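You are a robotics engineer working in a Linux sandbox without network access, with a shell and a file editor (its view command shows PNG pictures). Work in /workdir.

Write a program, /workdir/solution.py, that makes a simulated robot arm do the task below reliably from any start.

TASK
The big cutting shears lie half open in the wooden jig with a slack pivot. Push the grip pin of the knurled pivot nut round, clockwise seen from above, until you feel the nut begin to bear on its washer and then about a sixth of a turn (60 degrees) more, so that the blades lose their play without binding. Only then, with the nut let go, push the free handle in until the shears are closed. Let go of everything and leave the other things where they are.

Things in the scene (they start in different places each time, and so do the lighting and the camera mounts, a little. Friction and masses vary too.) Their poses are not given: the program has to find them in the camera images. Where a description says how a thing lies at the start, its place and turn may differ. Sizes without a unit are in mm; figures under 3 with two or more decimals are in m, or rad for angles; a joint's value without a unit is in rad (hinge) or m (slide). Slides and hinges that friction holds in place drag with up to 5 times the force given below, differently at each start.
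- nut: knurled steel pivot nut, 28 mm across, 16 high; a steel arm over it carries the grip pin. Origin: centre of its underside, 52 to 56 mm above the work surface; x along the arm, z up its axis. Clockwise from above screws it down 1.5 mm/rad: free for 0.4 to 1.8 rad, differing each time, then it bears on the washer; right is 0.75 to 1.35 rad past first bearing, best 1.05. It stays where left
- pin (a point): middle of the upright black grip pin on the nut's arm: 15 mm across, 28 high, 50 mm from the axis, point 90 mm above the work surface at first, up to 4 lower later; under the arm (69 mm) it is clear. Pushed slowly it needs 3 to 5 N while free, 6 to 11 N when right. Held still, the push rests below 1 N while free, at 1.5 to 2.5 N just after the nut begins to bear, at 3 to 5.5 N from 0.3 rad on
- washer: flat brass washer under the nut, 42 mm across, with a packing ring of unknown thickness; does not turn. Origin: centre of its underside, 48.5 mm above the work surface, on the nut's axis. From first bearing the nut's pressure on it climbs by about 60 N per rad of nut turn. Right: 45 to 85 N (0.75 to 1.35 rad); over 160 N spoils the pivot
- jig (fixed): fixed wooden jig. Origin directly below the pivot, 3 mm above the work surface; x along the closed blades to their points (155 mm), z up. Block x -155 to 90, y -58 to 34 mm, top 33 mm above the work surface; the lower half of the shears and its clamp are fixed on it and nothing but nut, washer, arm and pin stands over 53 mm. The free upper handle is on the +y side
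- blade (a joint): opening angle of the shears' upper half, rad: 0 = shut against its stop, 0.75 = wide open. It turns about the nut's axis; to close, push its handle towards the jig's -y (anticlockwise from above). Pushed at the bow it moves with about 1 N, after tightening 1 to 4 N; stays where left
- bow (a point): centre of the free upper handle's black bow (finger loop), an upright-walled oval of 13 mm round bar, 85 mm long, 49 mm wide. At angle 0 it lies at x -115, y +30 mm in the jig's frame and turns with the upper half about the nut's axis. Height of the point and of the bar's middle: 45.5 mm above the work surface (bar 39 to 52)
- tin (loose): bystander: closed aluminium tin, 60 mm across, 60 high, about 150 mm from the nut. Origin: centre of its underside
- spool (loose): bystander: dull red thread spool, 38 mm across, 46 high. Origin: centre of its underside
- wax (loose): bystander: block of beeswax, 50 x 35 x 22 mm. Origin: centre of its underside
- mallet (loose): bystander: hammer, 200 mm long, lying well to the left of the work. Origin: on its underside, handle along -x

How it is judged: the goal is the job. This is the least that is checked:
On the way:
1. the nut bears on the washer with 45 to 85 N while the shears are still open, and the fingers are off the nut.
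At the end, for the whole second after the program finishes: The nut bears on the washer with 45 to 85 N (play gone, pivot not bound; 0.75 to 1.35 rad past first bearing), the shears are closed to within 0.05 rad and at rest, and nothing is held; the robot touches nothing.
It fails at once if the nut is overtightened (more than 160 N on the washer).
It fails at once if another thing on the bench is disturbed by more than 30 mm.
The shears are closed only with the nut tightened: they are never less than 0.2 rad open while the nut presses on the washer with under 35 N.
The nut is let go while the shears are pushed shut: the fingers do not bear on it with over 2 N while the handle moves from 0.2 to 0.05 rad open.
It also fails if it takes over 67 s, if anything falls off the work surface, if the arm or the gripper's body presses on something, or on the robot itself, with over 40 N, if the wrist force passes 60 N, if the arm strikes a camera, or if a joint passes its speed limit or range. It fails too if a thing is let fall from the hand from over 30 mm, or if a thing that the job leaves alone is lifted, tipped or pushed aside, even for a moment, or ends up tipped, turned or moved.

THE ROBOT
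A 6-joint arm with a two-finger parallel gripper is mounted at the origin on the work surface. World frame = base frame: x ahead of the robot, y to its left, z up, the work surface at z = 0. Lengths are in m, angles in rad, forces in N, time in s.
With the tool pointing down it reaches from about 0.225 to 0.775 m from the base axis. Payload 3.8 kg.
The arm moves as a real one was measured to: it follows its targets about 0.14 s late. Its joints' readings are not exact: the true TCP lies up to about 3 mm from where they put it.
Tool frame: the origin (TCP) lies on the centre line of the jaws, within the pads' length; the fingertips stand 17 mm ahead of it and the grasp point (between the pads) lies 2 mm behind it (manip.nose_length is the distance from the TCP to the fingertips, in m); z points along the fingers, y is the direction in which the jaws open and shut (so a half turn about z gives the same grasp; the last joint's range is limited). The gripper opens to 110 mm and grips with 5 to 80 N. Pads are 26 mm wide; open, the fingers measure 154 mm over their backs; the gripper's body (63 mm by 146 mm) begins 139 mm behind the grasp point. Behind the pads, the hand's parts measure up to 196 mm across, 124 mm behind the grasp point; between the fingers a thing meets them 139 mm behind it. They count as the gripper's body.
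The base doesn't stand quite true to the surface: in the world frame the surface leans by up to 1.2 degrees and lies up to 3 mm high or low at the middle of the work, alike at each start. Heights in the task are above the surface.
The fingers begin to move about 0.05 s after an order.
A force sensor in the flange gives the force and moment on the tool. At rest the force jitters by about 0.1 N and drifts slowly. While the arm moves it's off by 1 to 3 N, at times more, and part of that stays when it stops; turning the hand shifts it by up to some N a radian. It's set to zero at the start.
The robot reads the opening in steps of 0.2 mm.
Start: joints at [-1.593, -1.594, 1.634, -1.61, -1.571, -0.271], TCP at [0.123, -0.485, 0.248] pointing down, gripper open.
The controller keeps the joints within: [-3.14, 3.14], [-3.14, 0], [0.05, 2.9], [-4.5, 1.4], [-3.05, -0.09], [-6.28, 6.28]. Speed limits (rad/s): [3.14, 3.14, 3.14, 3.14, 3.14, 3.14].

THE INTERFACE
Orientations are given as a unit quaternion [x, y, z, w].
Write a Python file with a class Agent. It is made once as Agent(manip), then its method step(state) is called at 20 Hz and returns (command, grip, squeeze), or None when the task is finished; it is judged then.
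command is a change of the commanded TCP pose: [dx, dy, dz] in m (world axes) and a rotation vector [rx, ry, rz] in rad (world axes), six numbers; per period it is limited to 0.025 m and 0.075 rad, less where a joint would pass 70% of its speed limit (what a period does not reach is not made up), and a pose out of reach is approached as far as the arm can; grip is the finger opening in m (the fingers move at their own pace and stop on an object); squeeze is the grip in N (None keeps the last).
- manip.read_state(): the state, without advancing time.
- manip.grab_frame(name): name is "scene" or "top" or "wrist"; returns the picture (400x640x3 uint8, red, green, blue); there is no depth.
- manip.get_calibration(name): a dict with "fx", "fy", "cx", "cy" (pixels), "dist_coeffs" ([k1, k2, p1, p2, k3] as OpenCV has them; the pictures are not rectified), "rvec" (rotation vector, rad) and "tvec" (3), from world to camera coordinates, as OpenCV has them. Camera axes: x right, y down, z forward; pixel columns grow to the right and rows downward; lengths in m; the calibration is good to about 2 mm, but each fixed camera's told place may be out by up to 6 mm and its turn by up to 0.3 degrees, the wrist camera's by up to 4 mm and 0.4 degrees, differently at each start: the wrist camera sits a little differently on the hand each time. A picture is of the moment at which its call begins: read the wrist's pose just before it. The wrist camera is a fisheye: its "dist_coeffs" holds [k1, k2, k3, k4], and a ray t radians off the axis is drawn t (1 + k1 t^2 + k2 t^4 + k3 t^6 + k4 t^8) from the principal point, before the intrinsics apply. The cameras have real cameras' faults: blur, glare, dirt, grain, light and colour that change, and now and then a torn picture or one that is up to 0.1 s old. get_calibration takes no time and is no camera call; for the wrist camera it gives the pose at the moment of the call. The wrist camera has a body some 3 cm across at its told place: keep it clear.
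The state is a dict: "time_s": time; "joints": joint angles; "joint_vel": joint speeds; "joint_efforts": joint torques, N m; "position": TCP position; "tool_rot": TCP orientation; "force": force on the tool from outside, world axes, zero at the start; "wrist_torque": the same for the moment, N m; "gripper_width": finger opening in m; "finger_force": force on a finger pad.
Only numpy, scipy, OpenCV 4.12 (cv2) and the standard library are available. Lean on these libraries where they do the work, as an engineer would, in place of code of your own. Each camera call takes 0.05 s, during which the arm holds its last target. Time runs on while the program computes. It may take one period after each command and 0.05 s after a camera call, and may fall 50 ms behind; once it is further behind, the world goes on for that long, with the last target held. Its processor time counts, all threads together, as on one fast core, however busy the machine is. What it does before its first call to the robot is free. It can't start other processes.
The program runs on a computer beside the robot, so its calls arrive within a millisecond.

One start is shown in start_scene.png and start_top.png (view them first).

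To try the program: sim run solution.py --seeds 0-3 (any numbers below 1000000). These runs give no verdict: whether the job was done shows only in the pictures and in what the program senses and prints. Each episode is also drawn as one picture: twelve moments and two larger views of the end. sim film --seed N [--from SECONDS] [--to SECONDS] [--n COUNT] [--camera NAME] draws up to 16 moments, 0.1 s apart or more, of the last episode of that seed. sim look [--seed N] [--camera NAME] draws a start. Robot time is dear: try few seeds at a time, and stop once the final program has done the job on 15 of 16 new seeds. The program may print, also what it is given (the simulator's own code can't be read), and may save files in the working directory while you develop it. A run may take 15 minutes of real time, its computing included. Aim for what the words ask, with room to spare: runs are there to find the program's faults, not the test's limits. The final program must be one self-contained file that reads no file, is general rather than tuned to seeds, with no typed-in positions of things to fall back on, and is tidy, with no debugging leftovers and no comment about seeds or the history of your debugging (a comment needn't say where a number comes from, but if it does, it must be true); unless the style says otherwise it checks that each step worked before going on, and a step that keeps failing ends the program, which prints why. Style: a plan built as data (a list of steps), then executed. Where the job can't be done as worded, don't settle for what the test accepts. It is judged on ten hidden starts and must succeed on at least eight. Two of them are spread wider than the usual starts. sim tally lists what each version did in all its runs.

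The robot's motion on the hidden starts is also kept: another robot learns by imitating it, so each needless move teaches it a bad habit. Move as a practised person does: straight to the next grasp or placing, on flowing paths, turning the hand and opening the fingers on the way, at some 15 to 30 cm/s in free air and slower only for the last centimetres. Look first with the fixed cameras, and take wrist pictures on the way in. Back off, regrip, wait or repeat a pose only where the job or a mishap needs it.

View /workdir/start_scene.png

View /workdir/start_top.png

```bash
cd /workdir; ls -la; sim --help; sim run --help; sim look --help; sim film --help; nproc; python3 -c "import cv2,scipy,numpy;print(cv2.__version__,scipy.__version__,numpy.__version__)"; pip list 2>/dev/null
```

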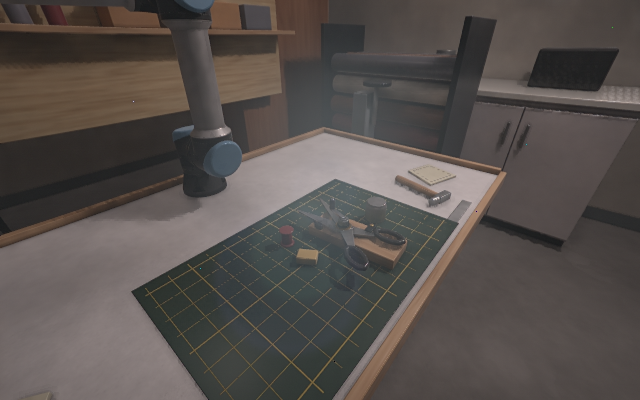

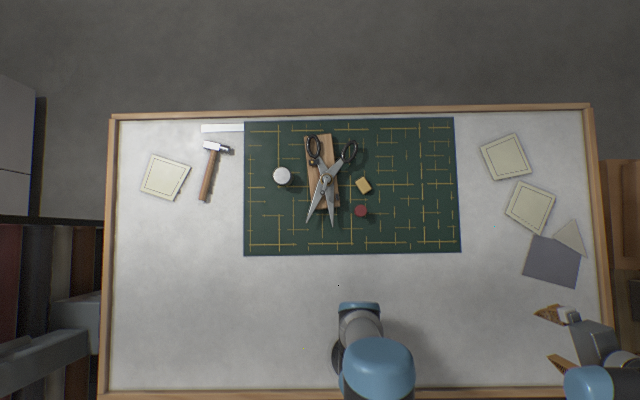

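```text
total 620
drwxr-xr-x  3 agent agent   4096 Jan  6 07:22 .
drwxr-xr-x 23 root  root    4096 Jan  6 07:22 ..
drwxr-xr-x  2 agent agent   4096 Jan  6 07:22 pics
-rw-r--r--  1 agent agent 275473 Jan  1  1970 start_scene.png
-rw-r--r--  1 agent agent 341893 Jan  1  1970 start_top.png
usage: sim [-h] {run,look,film,tally} ...

positional arguments:
  {run,look,film,tally}

options:
  -h, --help            show this help message and exit
usage: sim run [-h] [--seeds SEEDS] [--film] program

positional arguments:
  program

options:
  -h, --help     show this help message and exit
  --seeds SEEDS
  --film
usage: sim look [-h] [--seed SEED] [--camera CAMERA]

options:
  -h, --help       show this help message and exit
  --seed SEED
  --camera CAMERA
usage: sim film [-h] [--seed SEED] [--from START] [--to STOP] [--n N]
                [--camera CAMERA]

options:
  -h, --help       show this help message and exit
  --seed SEED
  --from START
  --to STOP
  --n N
  --camera CAMERA
4
4.12.0 1.16.1 2.3.5
```

```bash
cd /workdir; for s in 0 1 2 3 4 5 6 7; do sim look --seed $s --camera top; done; sim look --seed 0 --camera wrist; ls -R pics
cat > probe.py <<'E'
import numpy as np, cv2
class Agent:
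    def __init__(s,m):
        s.m=m
        print(m.read_state(), m.nose_length, [a for a in dir(m) if not a.startswith('_')])
        for c in ('scene','top','wrist'):
            print(c,m.get_calibration(c))
    def step(s,st): return None
E
sim run probe.py --seeds 0
```

```text
picture: /workdir/pics/look_1.png
picture: /workdir/pics/look_2.png
picture: /workdir/pics/look_3.png
picture: /workdir/pics/look_4.png
picture: /workdir/pics/look_5.png
picture: /workdir/pics/look_6.png
picture: /workdir/pics/look_7.png
picture: /workdir/pics/look_8.png
picture: /workdir/pics/look_9.png
pics:
look_1.png
look_2.png
look_3.png
look_4.png
look_5.png
look_6.png
look_7.png
look_8.png
look_9.png
seed 0: ran (1.3 s)
  peaks (forces smoothed over 0.04 s; joint_speed as a share of its limit): {'wrist_N': 0.02, 'joint_speed': 0.0}
  printed:
    {'time_s': 0.0, 'joints': array([-1.5933  , -1.594296,  1.633812, -1.610304, -1.5708  , -0.271308]), 'joint_vel': array([ 0.00118815, -0.00064332, -0.0032544 , -0.00010438, -0.00279093,
           -0.00020034]), 'joint_efforts': array([ 4.10587427e-01, -2.42629759e+01, -2.45065150e+01, -2.77123935e+00,
            2.06671477e-02,  1.56569827e-03]), 'position': array([ 0.12312567, -0.48459809,  0.24809558]), 'tool_rot': array([ 6.13903380e-01,  7.89381175e-01,  2.24859983e-06, -3.95610744e-06]), 'force': array([0., 0., 0.]), 'wrist_torque': array([-8.21929306e-05, -1.15648079e-03,  6.99567258e-04]), 'finger_force': 0.0, 'gripper_width': 0.11052599999999999} 0.017 ['PlanningError', 'get_calibration', 'grab_frame', 'nose_length', 'read_state']
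    scene {'fx': 273.99999999999994, 'fy': 273.99999999999994, 'cx': 319.5, 'cy': 199.5, 'dist_coeffs': array([-0.0076,  0.0103,  0.    ,  0.    ,  0.    ]), 'rvec': array([ 2.09351608,  0.67502209, -0.37117434]), 'tvec': array([-0.46250656, -0.06353102,  0.99098998])}
    top {'fx': 366.18, 'fy': 366.23, 'cx': 321.49, 'cy': 195.12, 'dist_coeffs': array([-0.03299,  0.0374 ,  0.00034, -0.00014, -0.01302]), 'rvec': array([ 2.17486605, -2.18919632,  0.11706944]), 'tvec': array([0.07901912, 0.52475979, 1.17466413])}
    wrist {'fx': 265.145, 'fy': 265.475, 'cx': 315.96, 'cy': 198.75, 'dist_coeffs': array([-1.84e-02, -1.22e-03, -1.33e-03,  4.00e-05]), 'rvec': array([-0.3832162 ,  3.06926944,  0.35198692]), 'tvec': array([-0.01012617,  0.4575607 ,  0.57065674])}
1 run
```

```bash
cd /workdir; python3 -c "
import cv2,numpy as np
ims=[cv2.imread(f'pics/look_{i}.png') for i in range(1,9)]
print(ims[0].shape)
c=[cv2.resize(i[90:270,220:460],None,fx=2,fy=2,interpolation=cv2.INTER_CUBIC) for i in ims]
cv2.imwrite('m.png',np.vstack([np.hstack(c[:4]),np.hstack(c[4:])]))
"
```

View /workdir/m.png

View /workdir/pics/look_9.png

```text
(400, 640, 3)
```

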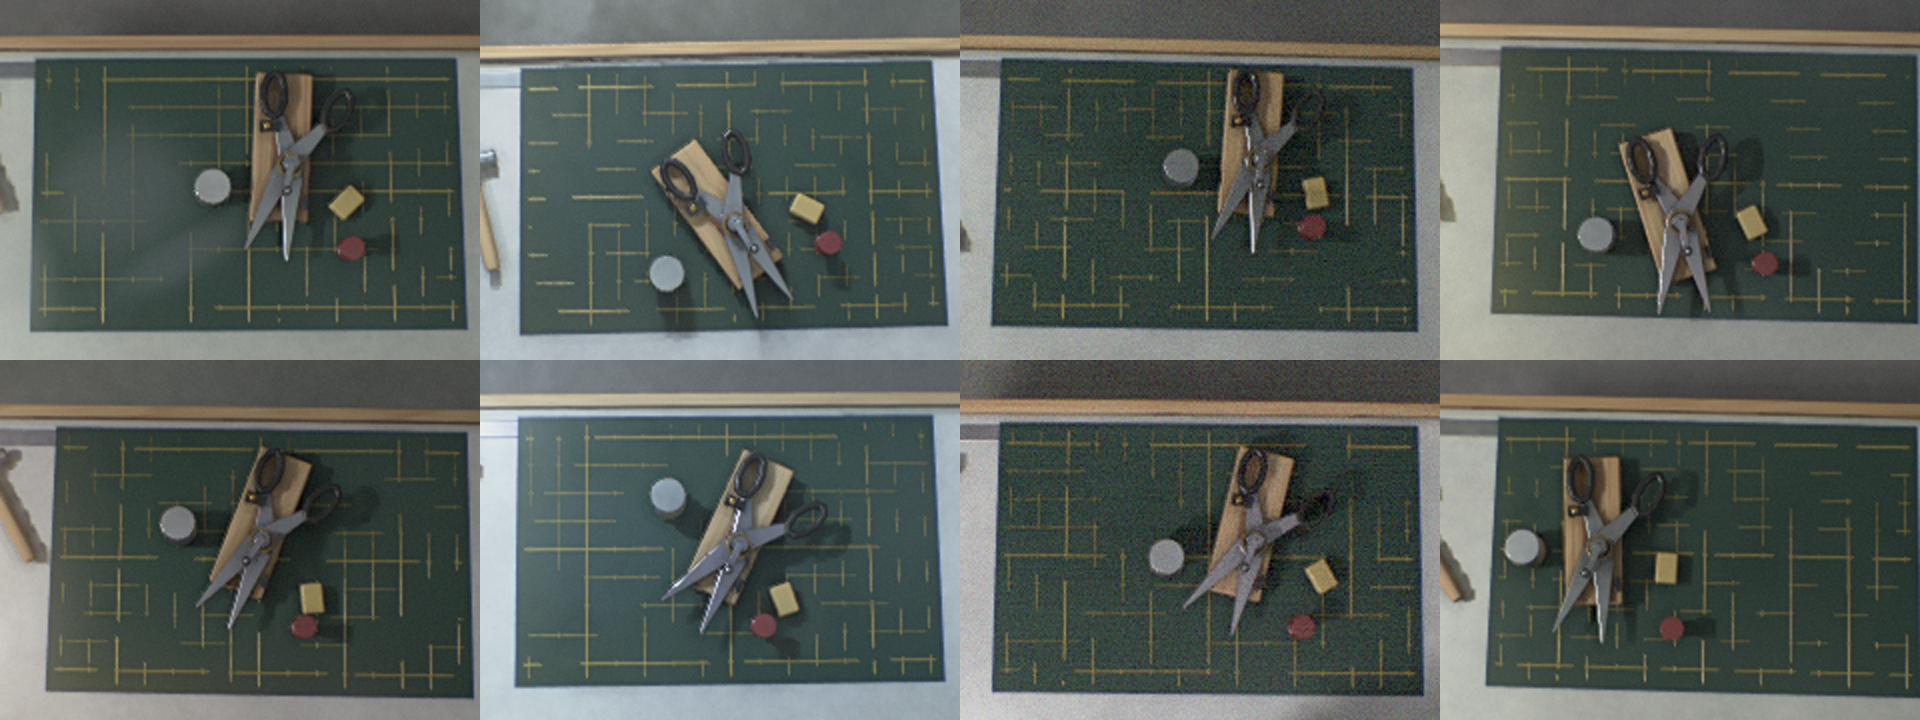

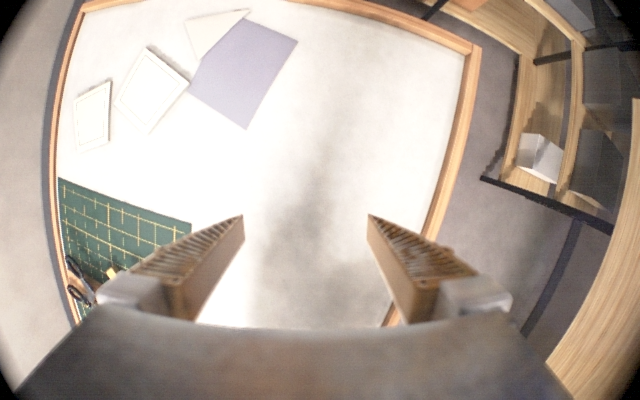

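```bash
cd /workdir; mkdir -p d; cat > probe.py <<'E'
import numpy as np, cv2, pickle, time, glob
from scipy.spatial.transform import Rotation as R
class Agent:
    def __init__(s,m):
        s.m=m
        st=m.read_state()
        c=m.get_calibration('wrist')
        Rc=cv2.Rodrigues(c['rvec'])[0]; Rt=R.from_quat(st['tool_rot']).as_matrix()
        print('cam in tool',Rt.T@(-Rc.T@c['tvec']-st['position']), (Rt.T@Rc.T).round(3))
        out={}
        for n in('top','scene'):
            c=m.get_calibration(n);Rc=cv2.Rodrigues(c['rvec'])[0];print(n,-Rc.T@c['tvec'])
            out[n]=(c,[m.grab_frame(n) for i in range(3)])
        pickle.dump(out,open('d/top%d.pk'%len(glob.glob('d/top*')),'wb'))
    def step(s,st): return None
E
sim run probe.py --seeds 0-2
cat > rect.py <<'E'
import pickle,cv2,numpy as np
o=[]
for i in range(3):
    c,f=pickle.load(open(f'd/top{i}.pk','rb'))['top']
    xs=np.arange(0.8,0.3,-0.001);ys=np.arange(0.25,-0.25,-0.001)
    Y,X=np.meshgrid(ys,xs);P=np.stack([X,Y,X*0+0.045],-1).reshape(-1,3)
    K=np.array([[c['fx'],0,c['cx']],[0,c['fy'],c['cy']],[0,0,1]])
    uv=cv2.projectPoints(P,c['rvec'],c['tvec'],K,c['dist_coeffs'])[0].reshape(*X.shape,2).astype('f')
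    o.append(cv2.remap(np.mean(f,0).astype('uint8'),uv,None,cv2.INTER_CUBIC)[...,::-1])
cv2.imwrite('m.png',np.hstack(o))
E
python3 rect.py
```

View /workdir/m.png

```text
seed 0: ran (1.6 s)
  peaks (forces smoothed over 0.04 s; joint_speed as a share of its limit): {'wrist_N': 0.02, 'joint_speed': 0.0}
  printed:
    cam in tool [-0.0748854  -0.01019663 -0.20414363] [[ 0.     0.974  0.226]
     [-1.     0.    -0.   ]
     [-0.    -0.226  0.974]]
    top [0.4159221  0.0948027  1.21633627]
    scene [ 0.8808144  -0.41115498  0.5051012 ]
seed 1: ran (1.6 s)
  peaks (forces smoothed over 0.04 s; joint_speed as a share of its limit): {'wrist_N': 0.02, 'joint_speed': 0.0}
  printed:
    cam in tool [-0.07488397 -0.01019466 -0.20413902] [[ 0.     0.974  0.226]
     [-1.     0.    -0.   ]
     [-0.    -0.226  0.974]]
    top [0.39858474 0.10565696 1.23739188]
    scene [ 0.88330154 -0.43308032  0.46699537]
seed 2: ran (1.6 s)
  peaks (forces smoothed over 0.04 s; joint_speed as a share of its limit): {'wrist_N': 0.02, 'joint_speed': 0.0}
  printed:
    cam in tool [-0.0748807  -0.01020225 -0.20414213] [[ 0.     0.974  0.226]
     [-1.     0.    -0.   ]
     [-0.    -0.226  0.974]]
    top [0.41005538 0.12268116 1.24238229]
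    scene [ 0.9000078  -0.40519001  0.49063518]
3 run
```

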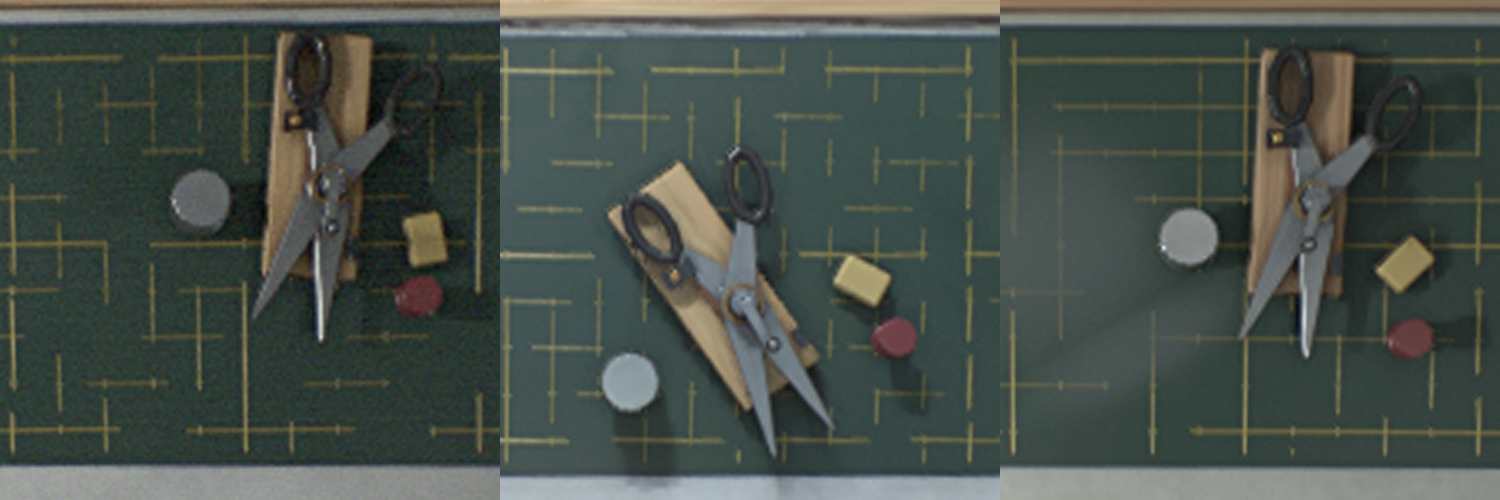

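```bash
cd /workdir; cat > probe2.py <<'E'
import numpy as np, cv2, pickle
from scipy.spatial.transform import Rotation as R
def rot(a): return R.from_matrix(np.array([[np.cos(a),np.sin(a),0],[np.sin(a),-np.cos(a),0],[0,0,-1]]).T)
class Agent:
    def __init__(s,m):
        s.m=m; st=m.read_state(); s.p=st['position'].copy(); M=R.from_quat(st['tool_rot']).as_matrix(); s.a=np.arctan2(M[1,0],M[0,0]); s.g=s.run(); s.out=[]
    def mv(s,p,a,T,g):
        p0,a0=s.p.copy(),s.a; n=int(T*20)
        for i in range(1,n+1):
            u=i/n;u=u**3*(10-15*u+6*u*u); q=p0+(np.array(p)-p0)*u; b=a0+(a-a0)*u
            c=np.r_[q-s.p,0,0,b-s.a]; s.p,s.a=q,b
            yield c,g,40
        for i in range(8): yield np.zeros(6),g,40
        st=s.m.read_state();c=s.m.get_calibration('wrist');f=s.m.grab_frame('wrist');s.out.append((st,c,f))
        cv2.imwrite('d/w%d.png'%len(s.out),f[...,::-1]); print(st['position'],st['force'],st['finger_force'],st['gripper_width'])
    def run(s):
        a=np.pi+0.6
        yield from s.mv([.45,-.02,.2],a,3,.04)
        yield from s.mv([.45,-.02,.135],a,1,.04)
        yield from s.mv([.46,.06,.135],a-1.5,2,.0)
        yield from s.mv([.56,.03,.135],a-3,2,.0)
        pickle.dump(s.out,open('d/w.pk','wb'))
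    def step(s,st): return next(s.g,None)
E
sim run probe2.py --seeds 1; python3 -c "
import cv2,numpy as np
c=[cv2.resize(cv2.imread(f'd/w{i}.png'),None,fx=1.5,fy=1.5,interpolation=cv2.INTER_CUBIC) for i in range(1,5)]
cv2.imwrite('m.png',np.vstack([np.hstack(c[:2]),np.hstack(c[2:])]))"
```

View /workdir/m.png

```text
seed 1: ran (11.1 s)
  peaks (forces smoothed over 0.04 s; joint_speed as a share of its limit): {'wrist_N': 0.57, 'joint_speed': 0.49}
  printed:
    [ 0.44999808 -0.01999845  0.1999987 ] [-0.24262469  5.30714816  0.39620653] 0.0 0.040053
    [ 0.44999935 -0.01999891  0.13500869] [0.01282844 5.32787595 0.1249096 ] 0.0 0.040053
    [0.45999747 0.05999864 0.1349974 ] [ 1.13714649  0.85444024 -0.1389391 ] 0.0 0.000507
    [0.55999774 0.03000595 0.13499623] [-3.20719046 -0.07665023  0.29317564] 0.0 0.000507
seed 1 drawn, picture: /workdir/pics/film_5_1.png
1 run
```

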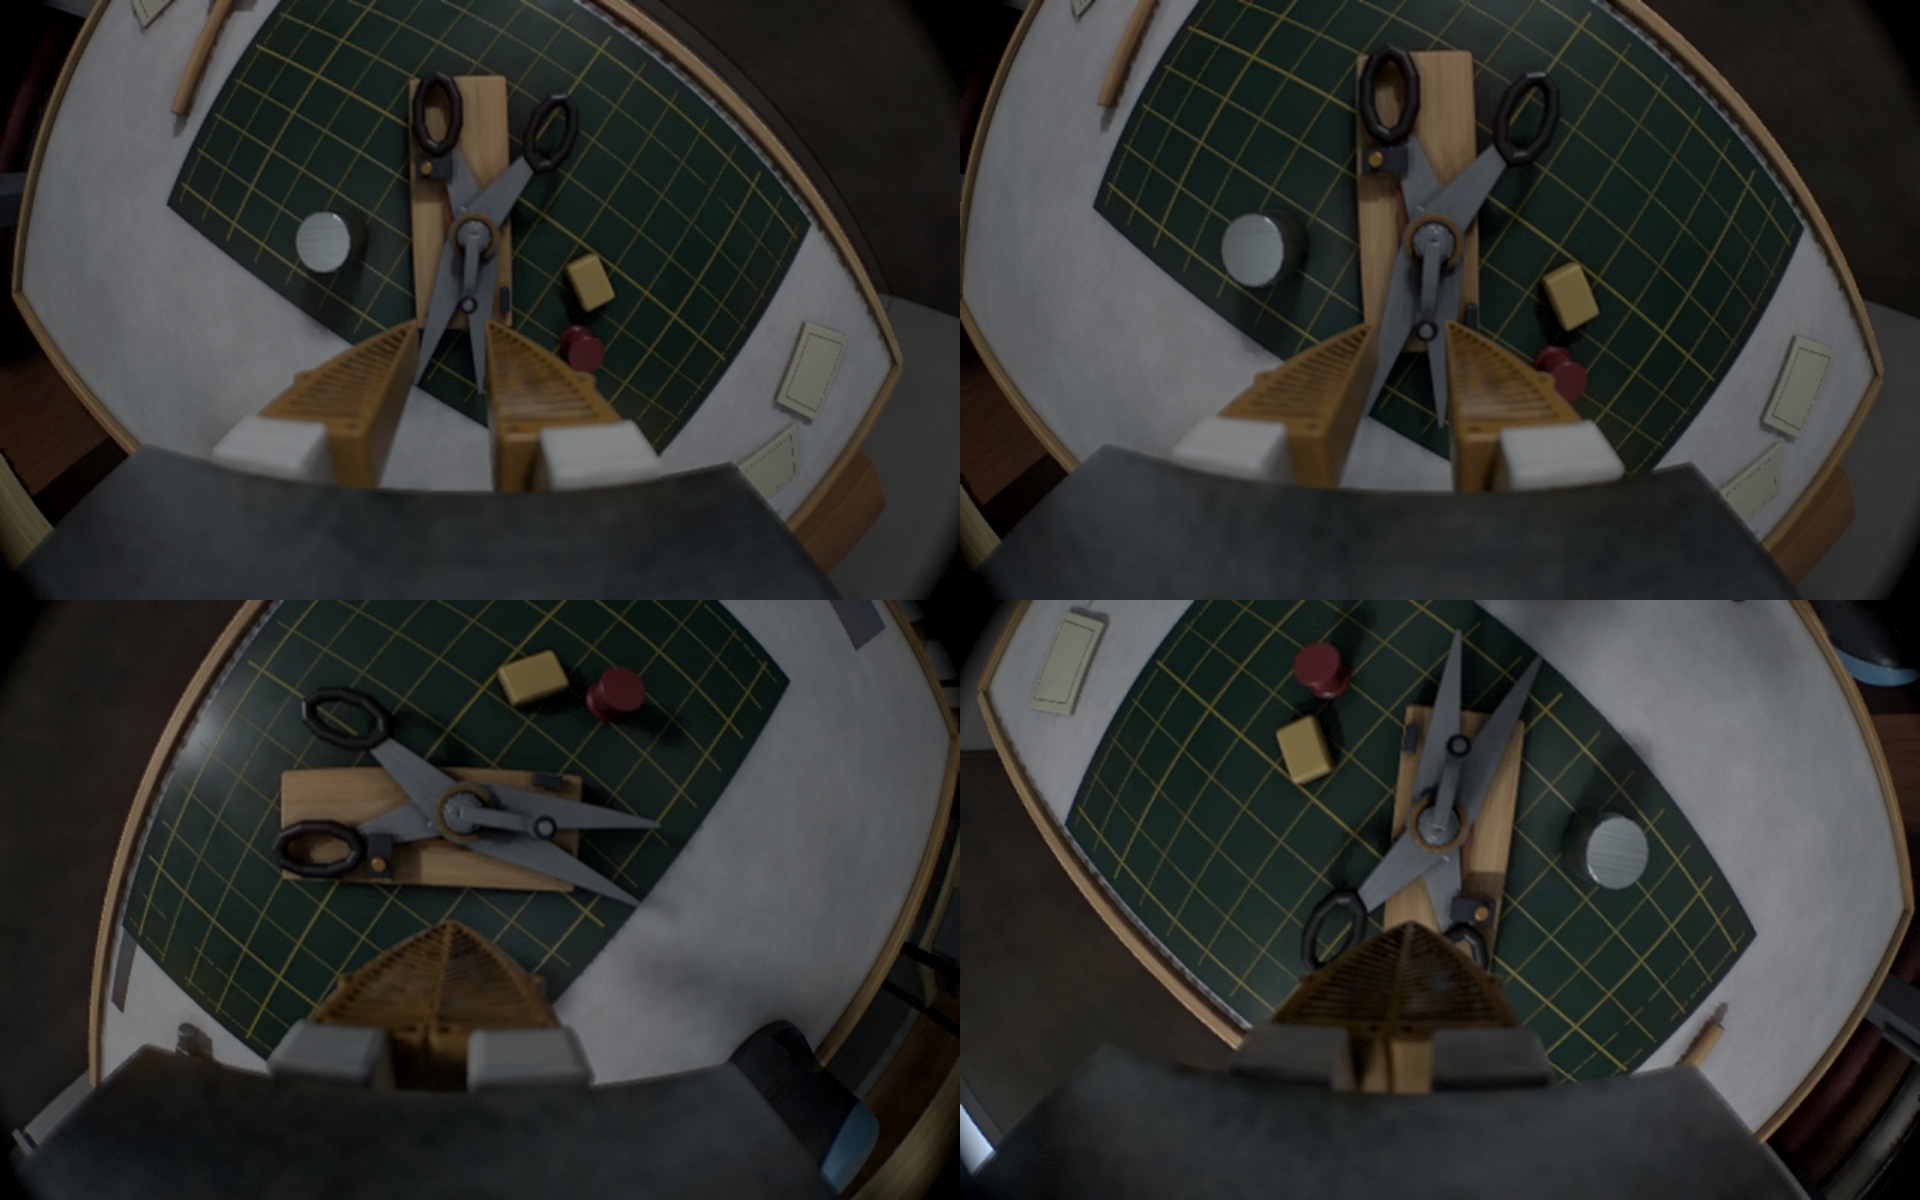

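```bash
cd /workdir; cat > rect.py <<'E'
import pickle,cv2,numpy as np
W=pickle.load(open('d/w.pk','rb'))
def proj(c,P):
    K=np.array([[c['fx'],0,c['cx']],[0,c['fy'],c['cy']],[0,0,1]])
    return cv2.fisheye.projectPoints(P.reshape(-1,1,3),c['rvec'],c['tvec'],K,c['dist_coeffs'])[0].reshape(*P.shape[:-1],2).astype('f')
o=[]
yaw=np.pi+0.6-0.01;c0=np.array([.498,.005])
for i in (0,1,2,3):
    st,c,f=W[i]
    X,Y=np.meshgrid(np.arange(-.18,.18,.0004),np.arange(.13,-.11,-.0004))
    P=np.stack([c0[0]+X*np.cos(yaw)-Y*np.sin(yaw),c0[1]+X*np.sin(yaw)+Y*np.cos(yaw),X*0+.047],-1)
    im=cv2.remap(f,proj(c,P),None,cv2.INTER_CUBIC)[...,::-1]; im=cv2.convertScaleAbs(im,alpha=1.8)
    for x in range(50,900,50): 
        for y in range(25,600,50): cv2.circle(im,(x,y),1,(0,0,255) if (x!=450 and y!=325) else (255,255,0),-1)
    o.append(im[:600,:900])
cv2.imwrite('m.png',np.vstack([np.hstack(o[:2]),np.hstack(o[2:])]))
E
python3 rect.py
```

View /workdir/m.png

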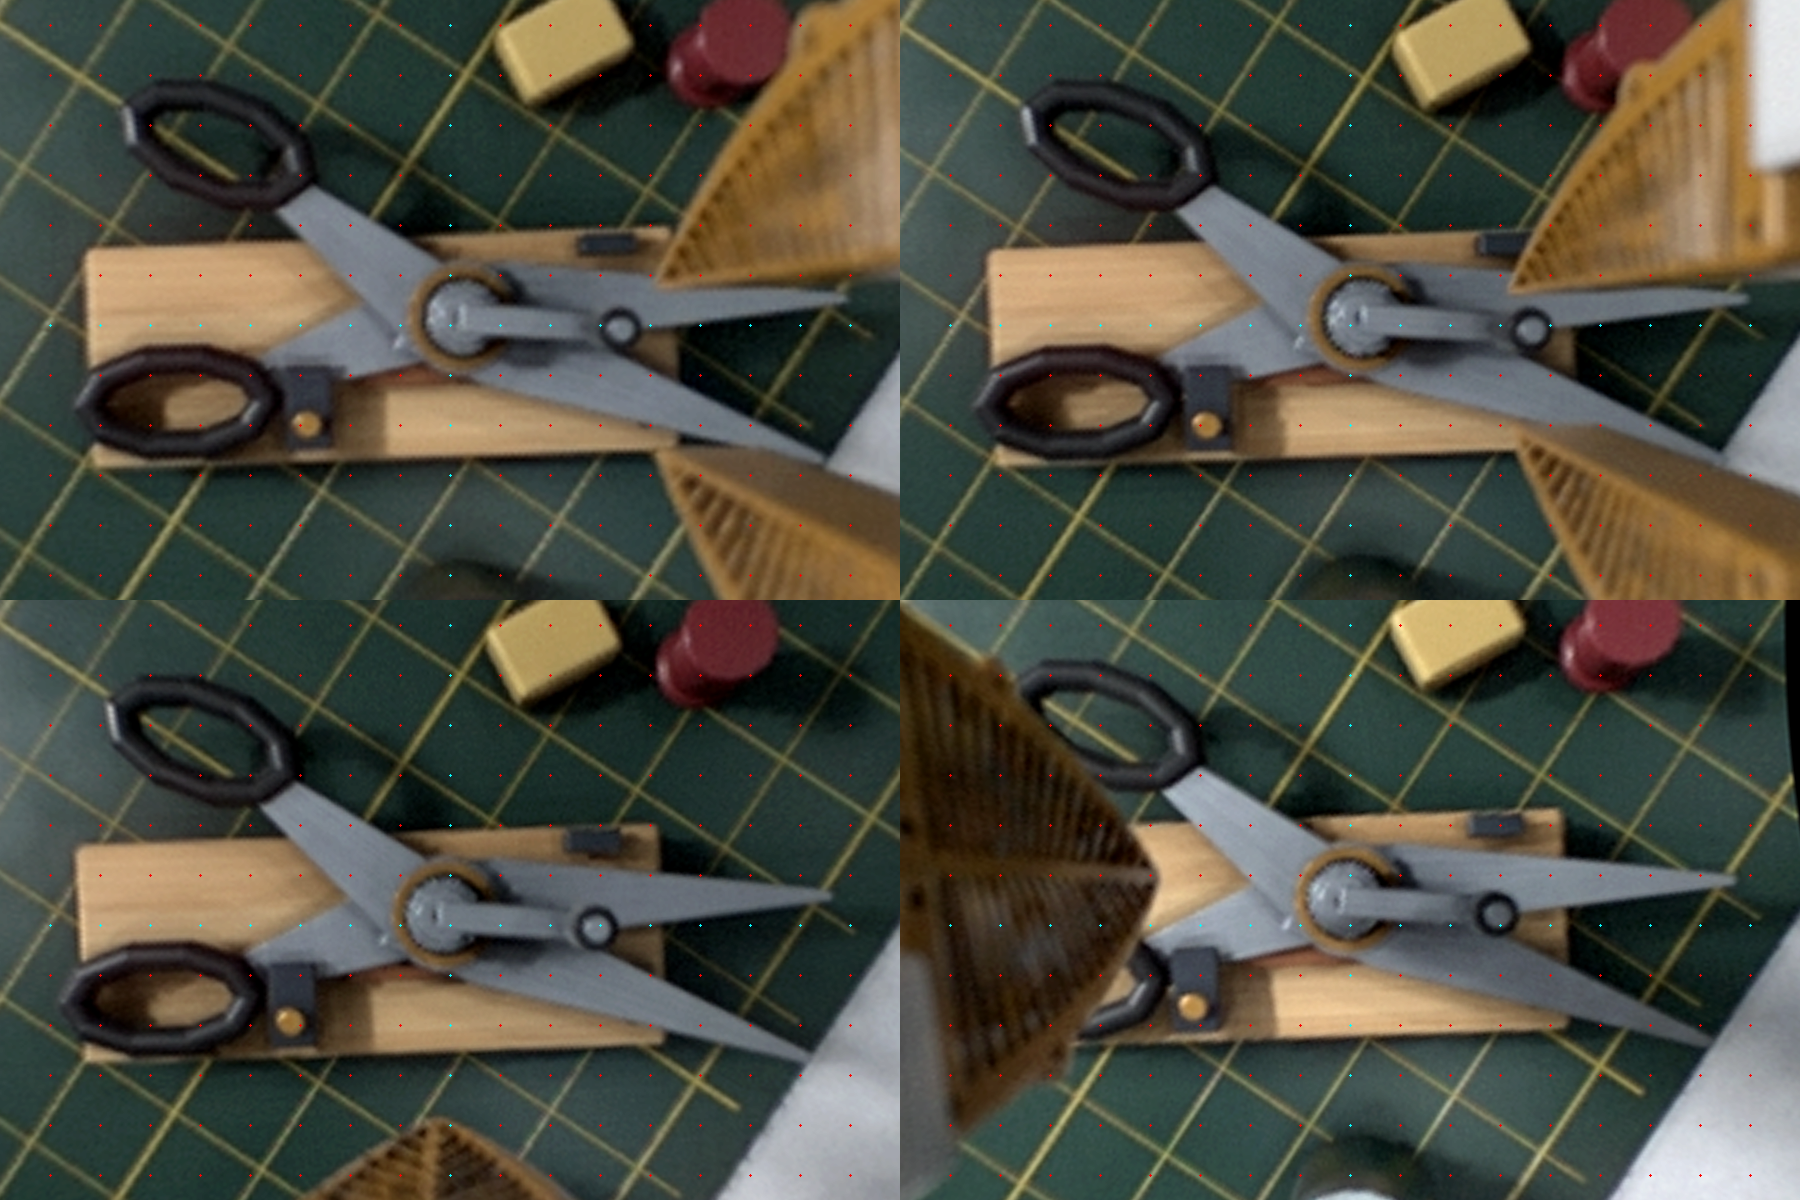

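```bash
cd /workdir; cat > probe3.py <<'E'
import numpy as np, cv2, pickle
from scipy.spatial.transform import Rotation as R
class Agent:
    def __init__(s,m):
        s.m=m; st=m.read_state(); s.p=st['position'].copy(); M=R.from_quat(st['tool_rot']).as_matrix(); s.a=np.arctan2(M[1,0],M[0,0]); s.g=s.run(); s.out=[];s.log=[]
    def to(s,q,b,g=.04):
        c=np.r_[q-s.p,0,0,b-s.a]; s.p,s.a=q,b
        return c,g,80
    def mv(s,p,a,T):
        p0,a0=s.p.copy(),s.a; n=int(T*20)
        for i in range(1,n+1):
            u=i/n;u=u**3*(10-15*u+6*u*u); yield s.to(p0+(np.array(p)-p0)*u,a0+(a-a0)*u)
    def pic(s):
        st=s.m.read_state();c=s.m.get_calibration('wrist');f=s.m.grab_frame('wrist');s.out.append((st,c,f))
    def run(s):
        y=np.pi+.59; c=np.array([.498,.005])+.002*np.array([np.cos(y),np.sin(y)])+.0068*np.array([-np.sin(y),np.cos(y)])
        def P(a,z): return np.r_[c+.05*np.array([np.cos(a),np.sin(a)])+.0125*np.array([np.sin(a),-np.cos(a)]),z]
        a=y-.06+.25
        yield from s.mv(P(a,.16),a,3)
        yield from s.mv(P(a,.097),a,1)
        for i in range(250):
            a-=.3*.05
            yield s.to(P(a,.097),a)
            if i%25==24: s.pic()
            if i in (40,140,190):
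                for k in range(20): yield s.to(P(a,.097),a)
            if s.st['finger_force']>16: break
        for k in range(20): yield s.to(P(a,.097),a)
        yield from s.mv(P(a+.2,.097),a+.2,1)
        pickle.dump((s.out,s.log,c),open('d/p.pk','wb'))
    def step(s,st):
        s.st=st;s.log.append((st,s.a)); return next(s.g,None)
E
sim run probe3.py --seeds 1
cat > plot.py <<'E'
import cv2,numpy as np
def plot(t,ys,w=1500,h=400,lim=None,title=''):
    im=np.full((h,w,3),255,np.uint8);t=np.array(t)
    lo,hi=lim or (min(np.min(y) for y in ys),max(np.max(y) for y in ys))
    X=lambda t_:((t_-t.min())/(t.max()-t.min())*(w-60)+50);Y=lambda y:h-20-(y-lo)/(hi-lo+1e-9)*(h-30)
    for v in np.arange(np.ceil(lo),hi+.01,1): cv2.line(im,(50,int(Y(v))),(w,int(Y(v))),(220,)*3);cv2.putText(im,'%g'%v,(5,int(Y(v))+4),0,.4,(0,0,0))
    dt=1 if np.ptp(t)>6 else .2
    for v in np.arange(np.ceil(t.min()/dt)*dt,t.max(),dt): cv2.line(im,(int(X(v)),0),(int(X(v)),h-20),(220,)*3);cv2.putText(im,'%.3g'%v,(int(X(v))-5,h-5),0,.4,(0,0,0))
    for y,c in zip(ys,[(0,0,255),(255,0,0),(0,150,0),(0,0,0),(200,0,200),(0,160,220)]): cv2.polylines(im,[np.c_[X(t),Y(np.array(y))].astype('i')],False,c,1,cv2.LINE_AA)
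    cv2.putText(im,title,(60,20),0,.5,(0,0,0))
    return im
E
cat > a.py <<'E'
import pickle;from plot import *
from scipy.spatial.transform import Rotation as R
o,L,c=pickle.load(open('d/p.pk','rb'))
t=[s['time_s'] for s,a in L];F=np.array([R.from_quat(s['tool_rot']).inv().apply(s['force']) for s,a in L]);M=np.array([R.from_quat(s['tool_rot']).inv().apply(s['wrist_torque']) for s,a in L])
a=np.array([a for s,a in L])
cv2.imwrite('m.png',np.vstack([plot(t,[[s['finger_force'] for s,a in L],*F.T,a],h=600),plot(t,[*(M.T*4),[s['gripper_width']*1000-40 for s,a in L]],lim=(-12,12))]))
print(np.round([s['finger_force'] for s,a in L][85:200],2))
E
python3 a.py
```

View /workdir/m.png

```text
seed 1: ran (23.3 s)
  peaks (forces smoothed over 0.04 s; joint_speed as a share of its limit): {'wrist_N': 9.29, 'joint_speed': 0.29}
seed 1 drawn, picture: /workdir/pics/film_6_1.png
1 run
[0.   0.   0.   0.   0.   0.   0.   0.   0.   0.   0.   0.   0.   0.
 0.   0.   0.   0.73 1.77 2.22 1.78 0.81 1.08 1.76 2.01 1.68 1.27 1.17
 1.38 1.61 1.63 1.48 1.37 1.38 1.47 1.53 1.51 1.45 1.21 1.04 1.17 1.29
 1.34 1.36 1.37 1.38 1.38 1.38 1.38 1.38 1.38 1.38 1.38 1.38 1.38 1.38
 1.38 1.39 1.67 1.95 1.85 1.52 1.31 1.36 1.53 1.62 1.25 1.24 1.61 1.85
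 1.74 1.47 1.34 1.44 1.59 1.64 1.57 1.49 1.48 1.53 1.57 1.56 1.55 1.54
 1.54 1.55 1.55 1.56 1.55 1.56 1.56 1.34 1.36 1.67 1.86 1.74 1.52 1.42
 1.5  1.62 1.66 1.6  1.55 1.55 1.62 1.7  1.74 1.75 1.77 1.82 1.89 1.95
 2.   2.04 2.09]
```

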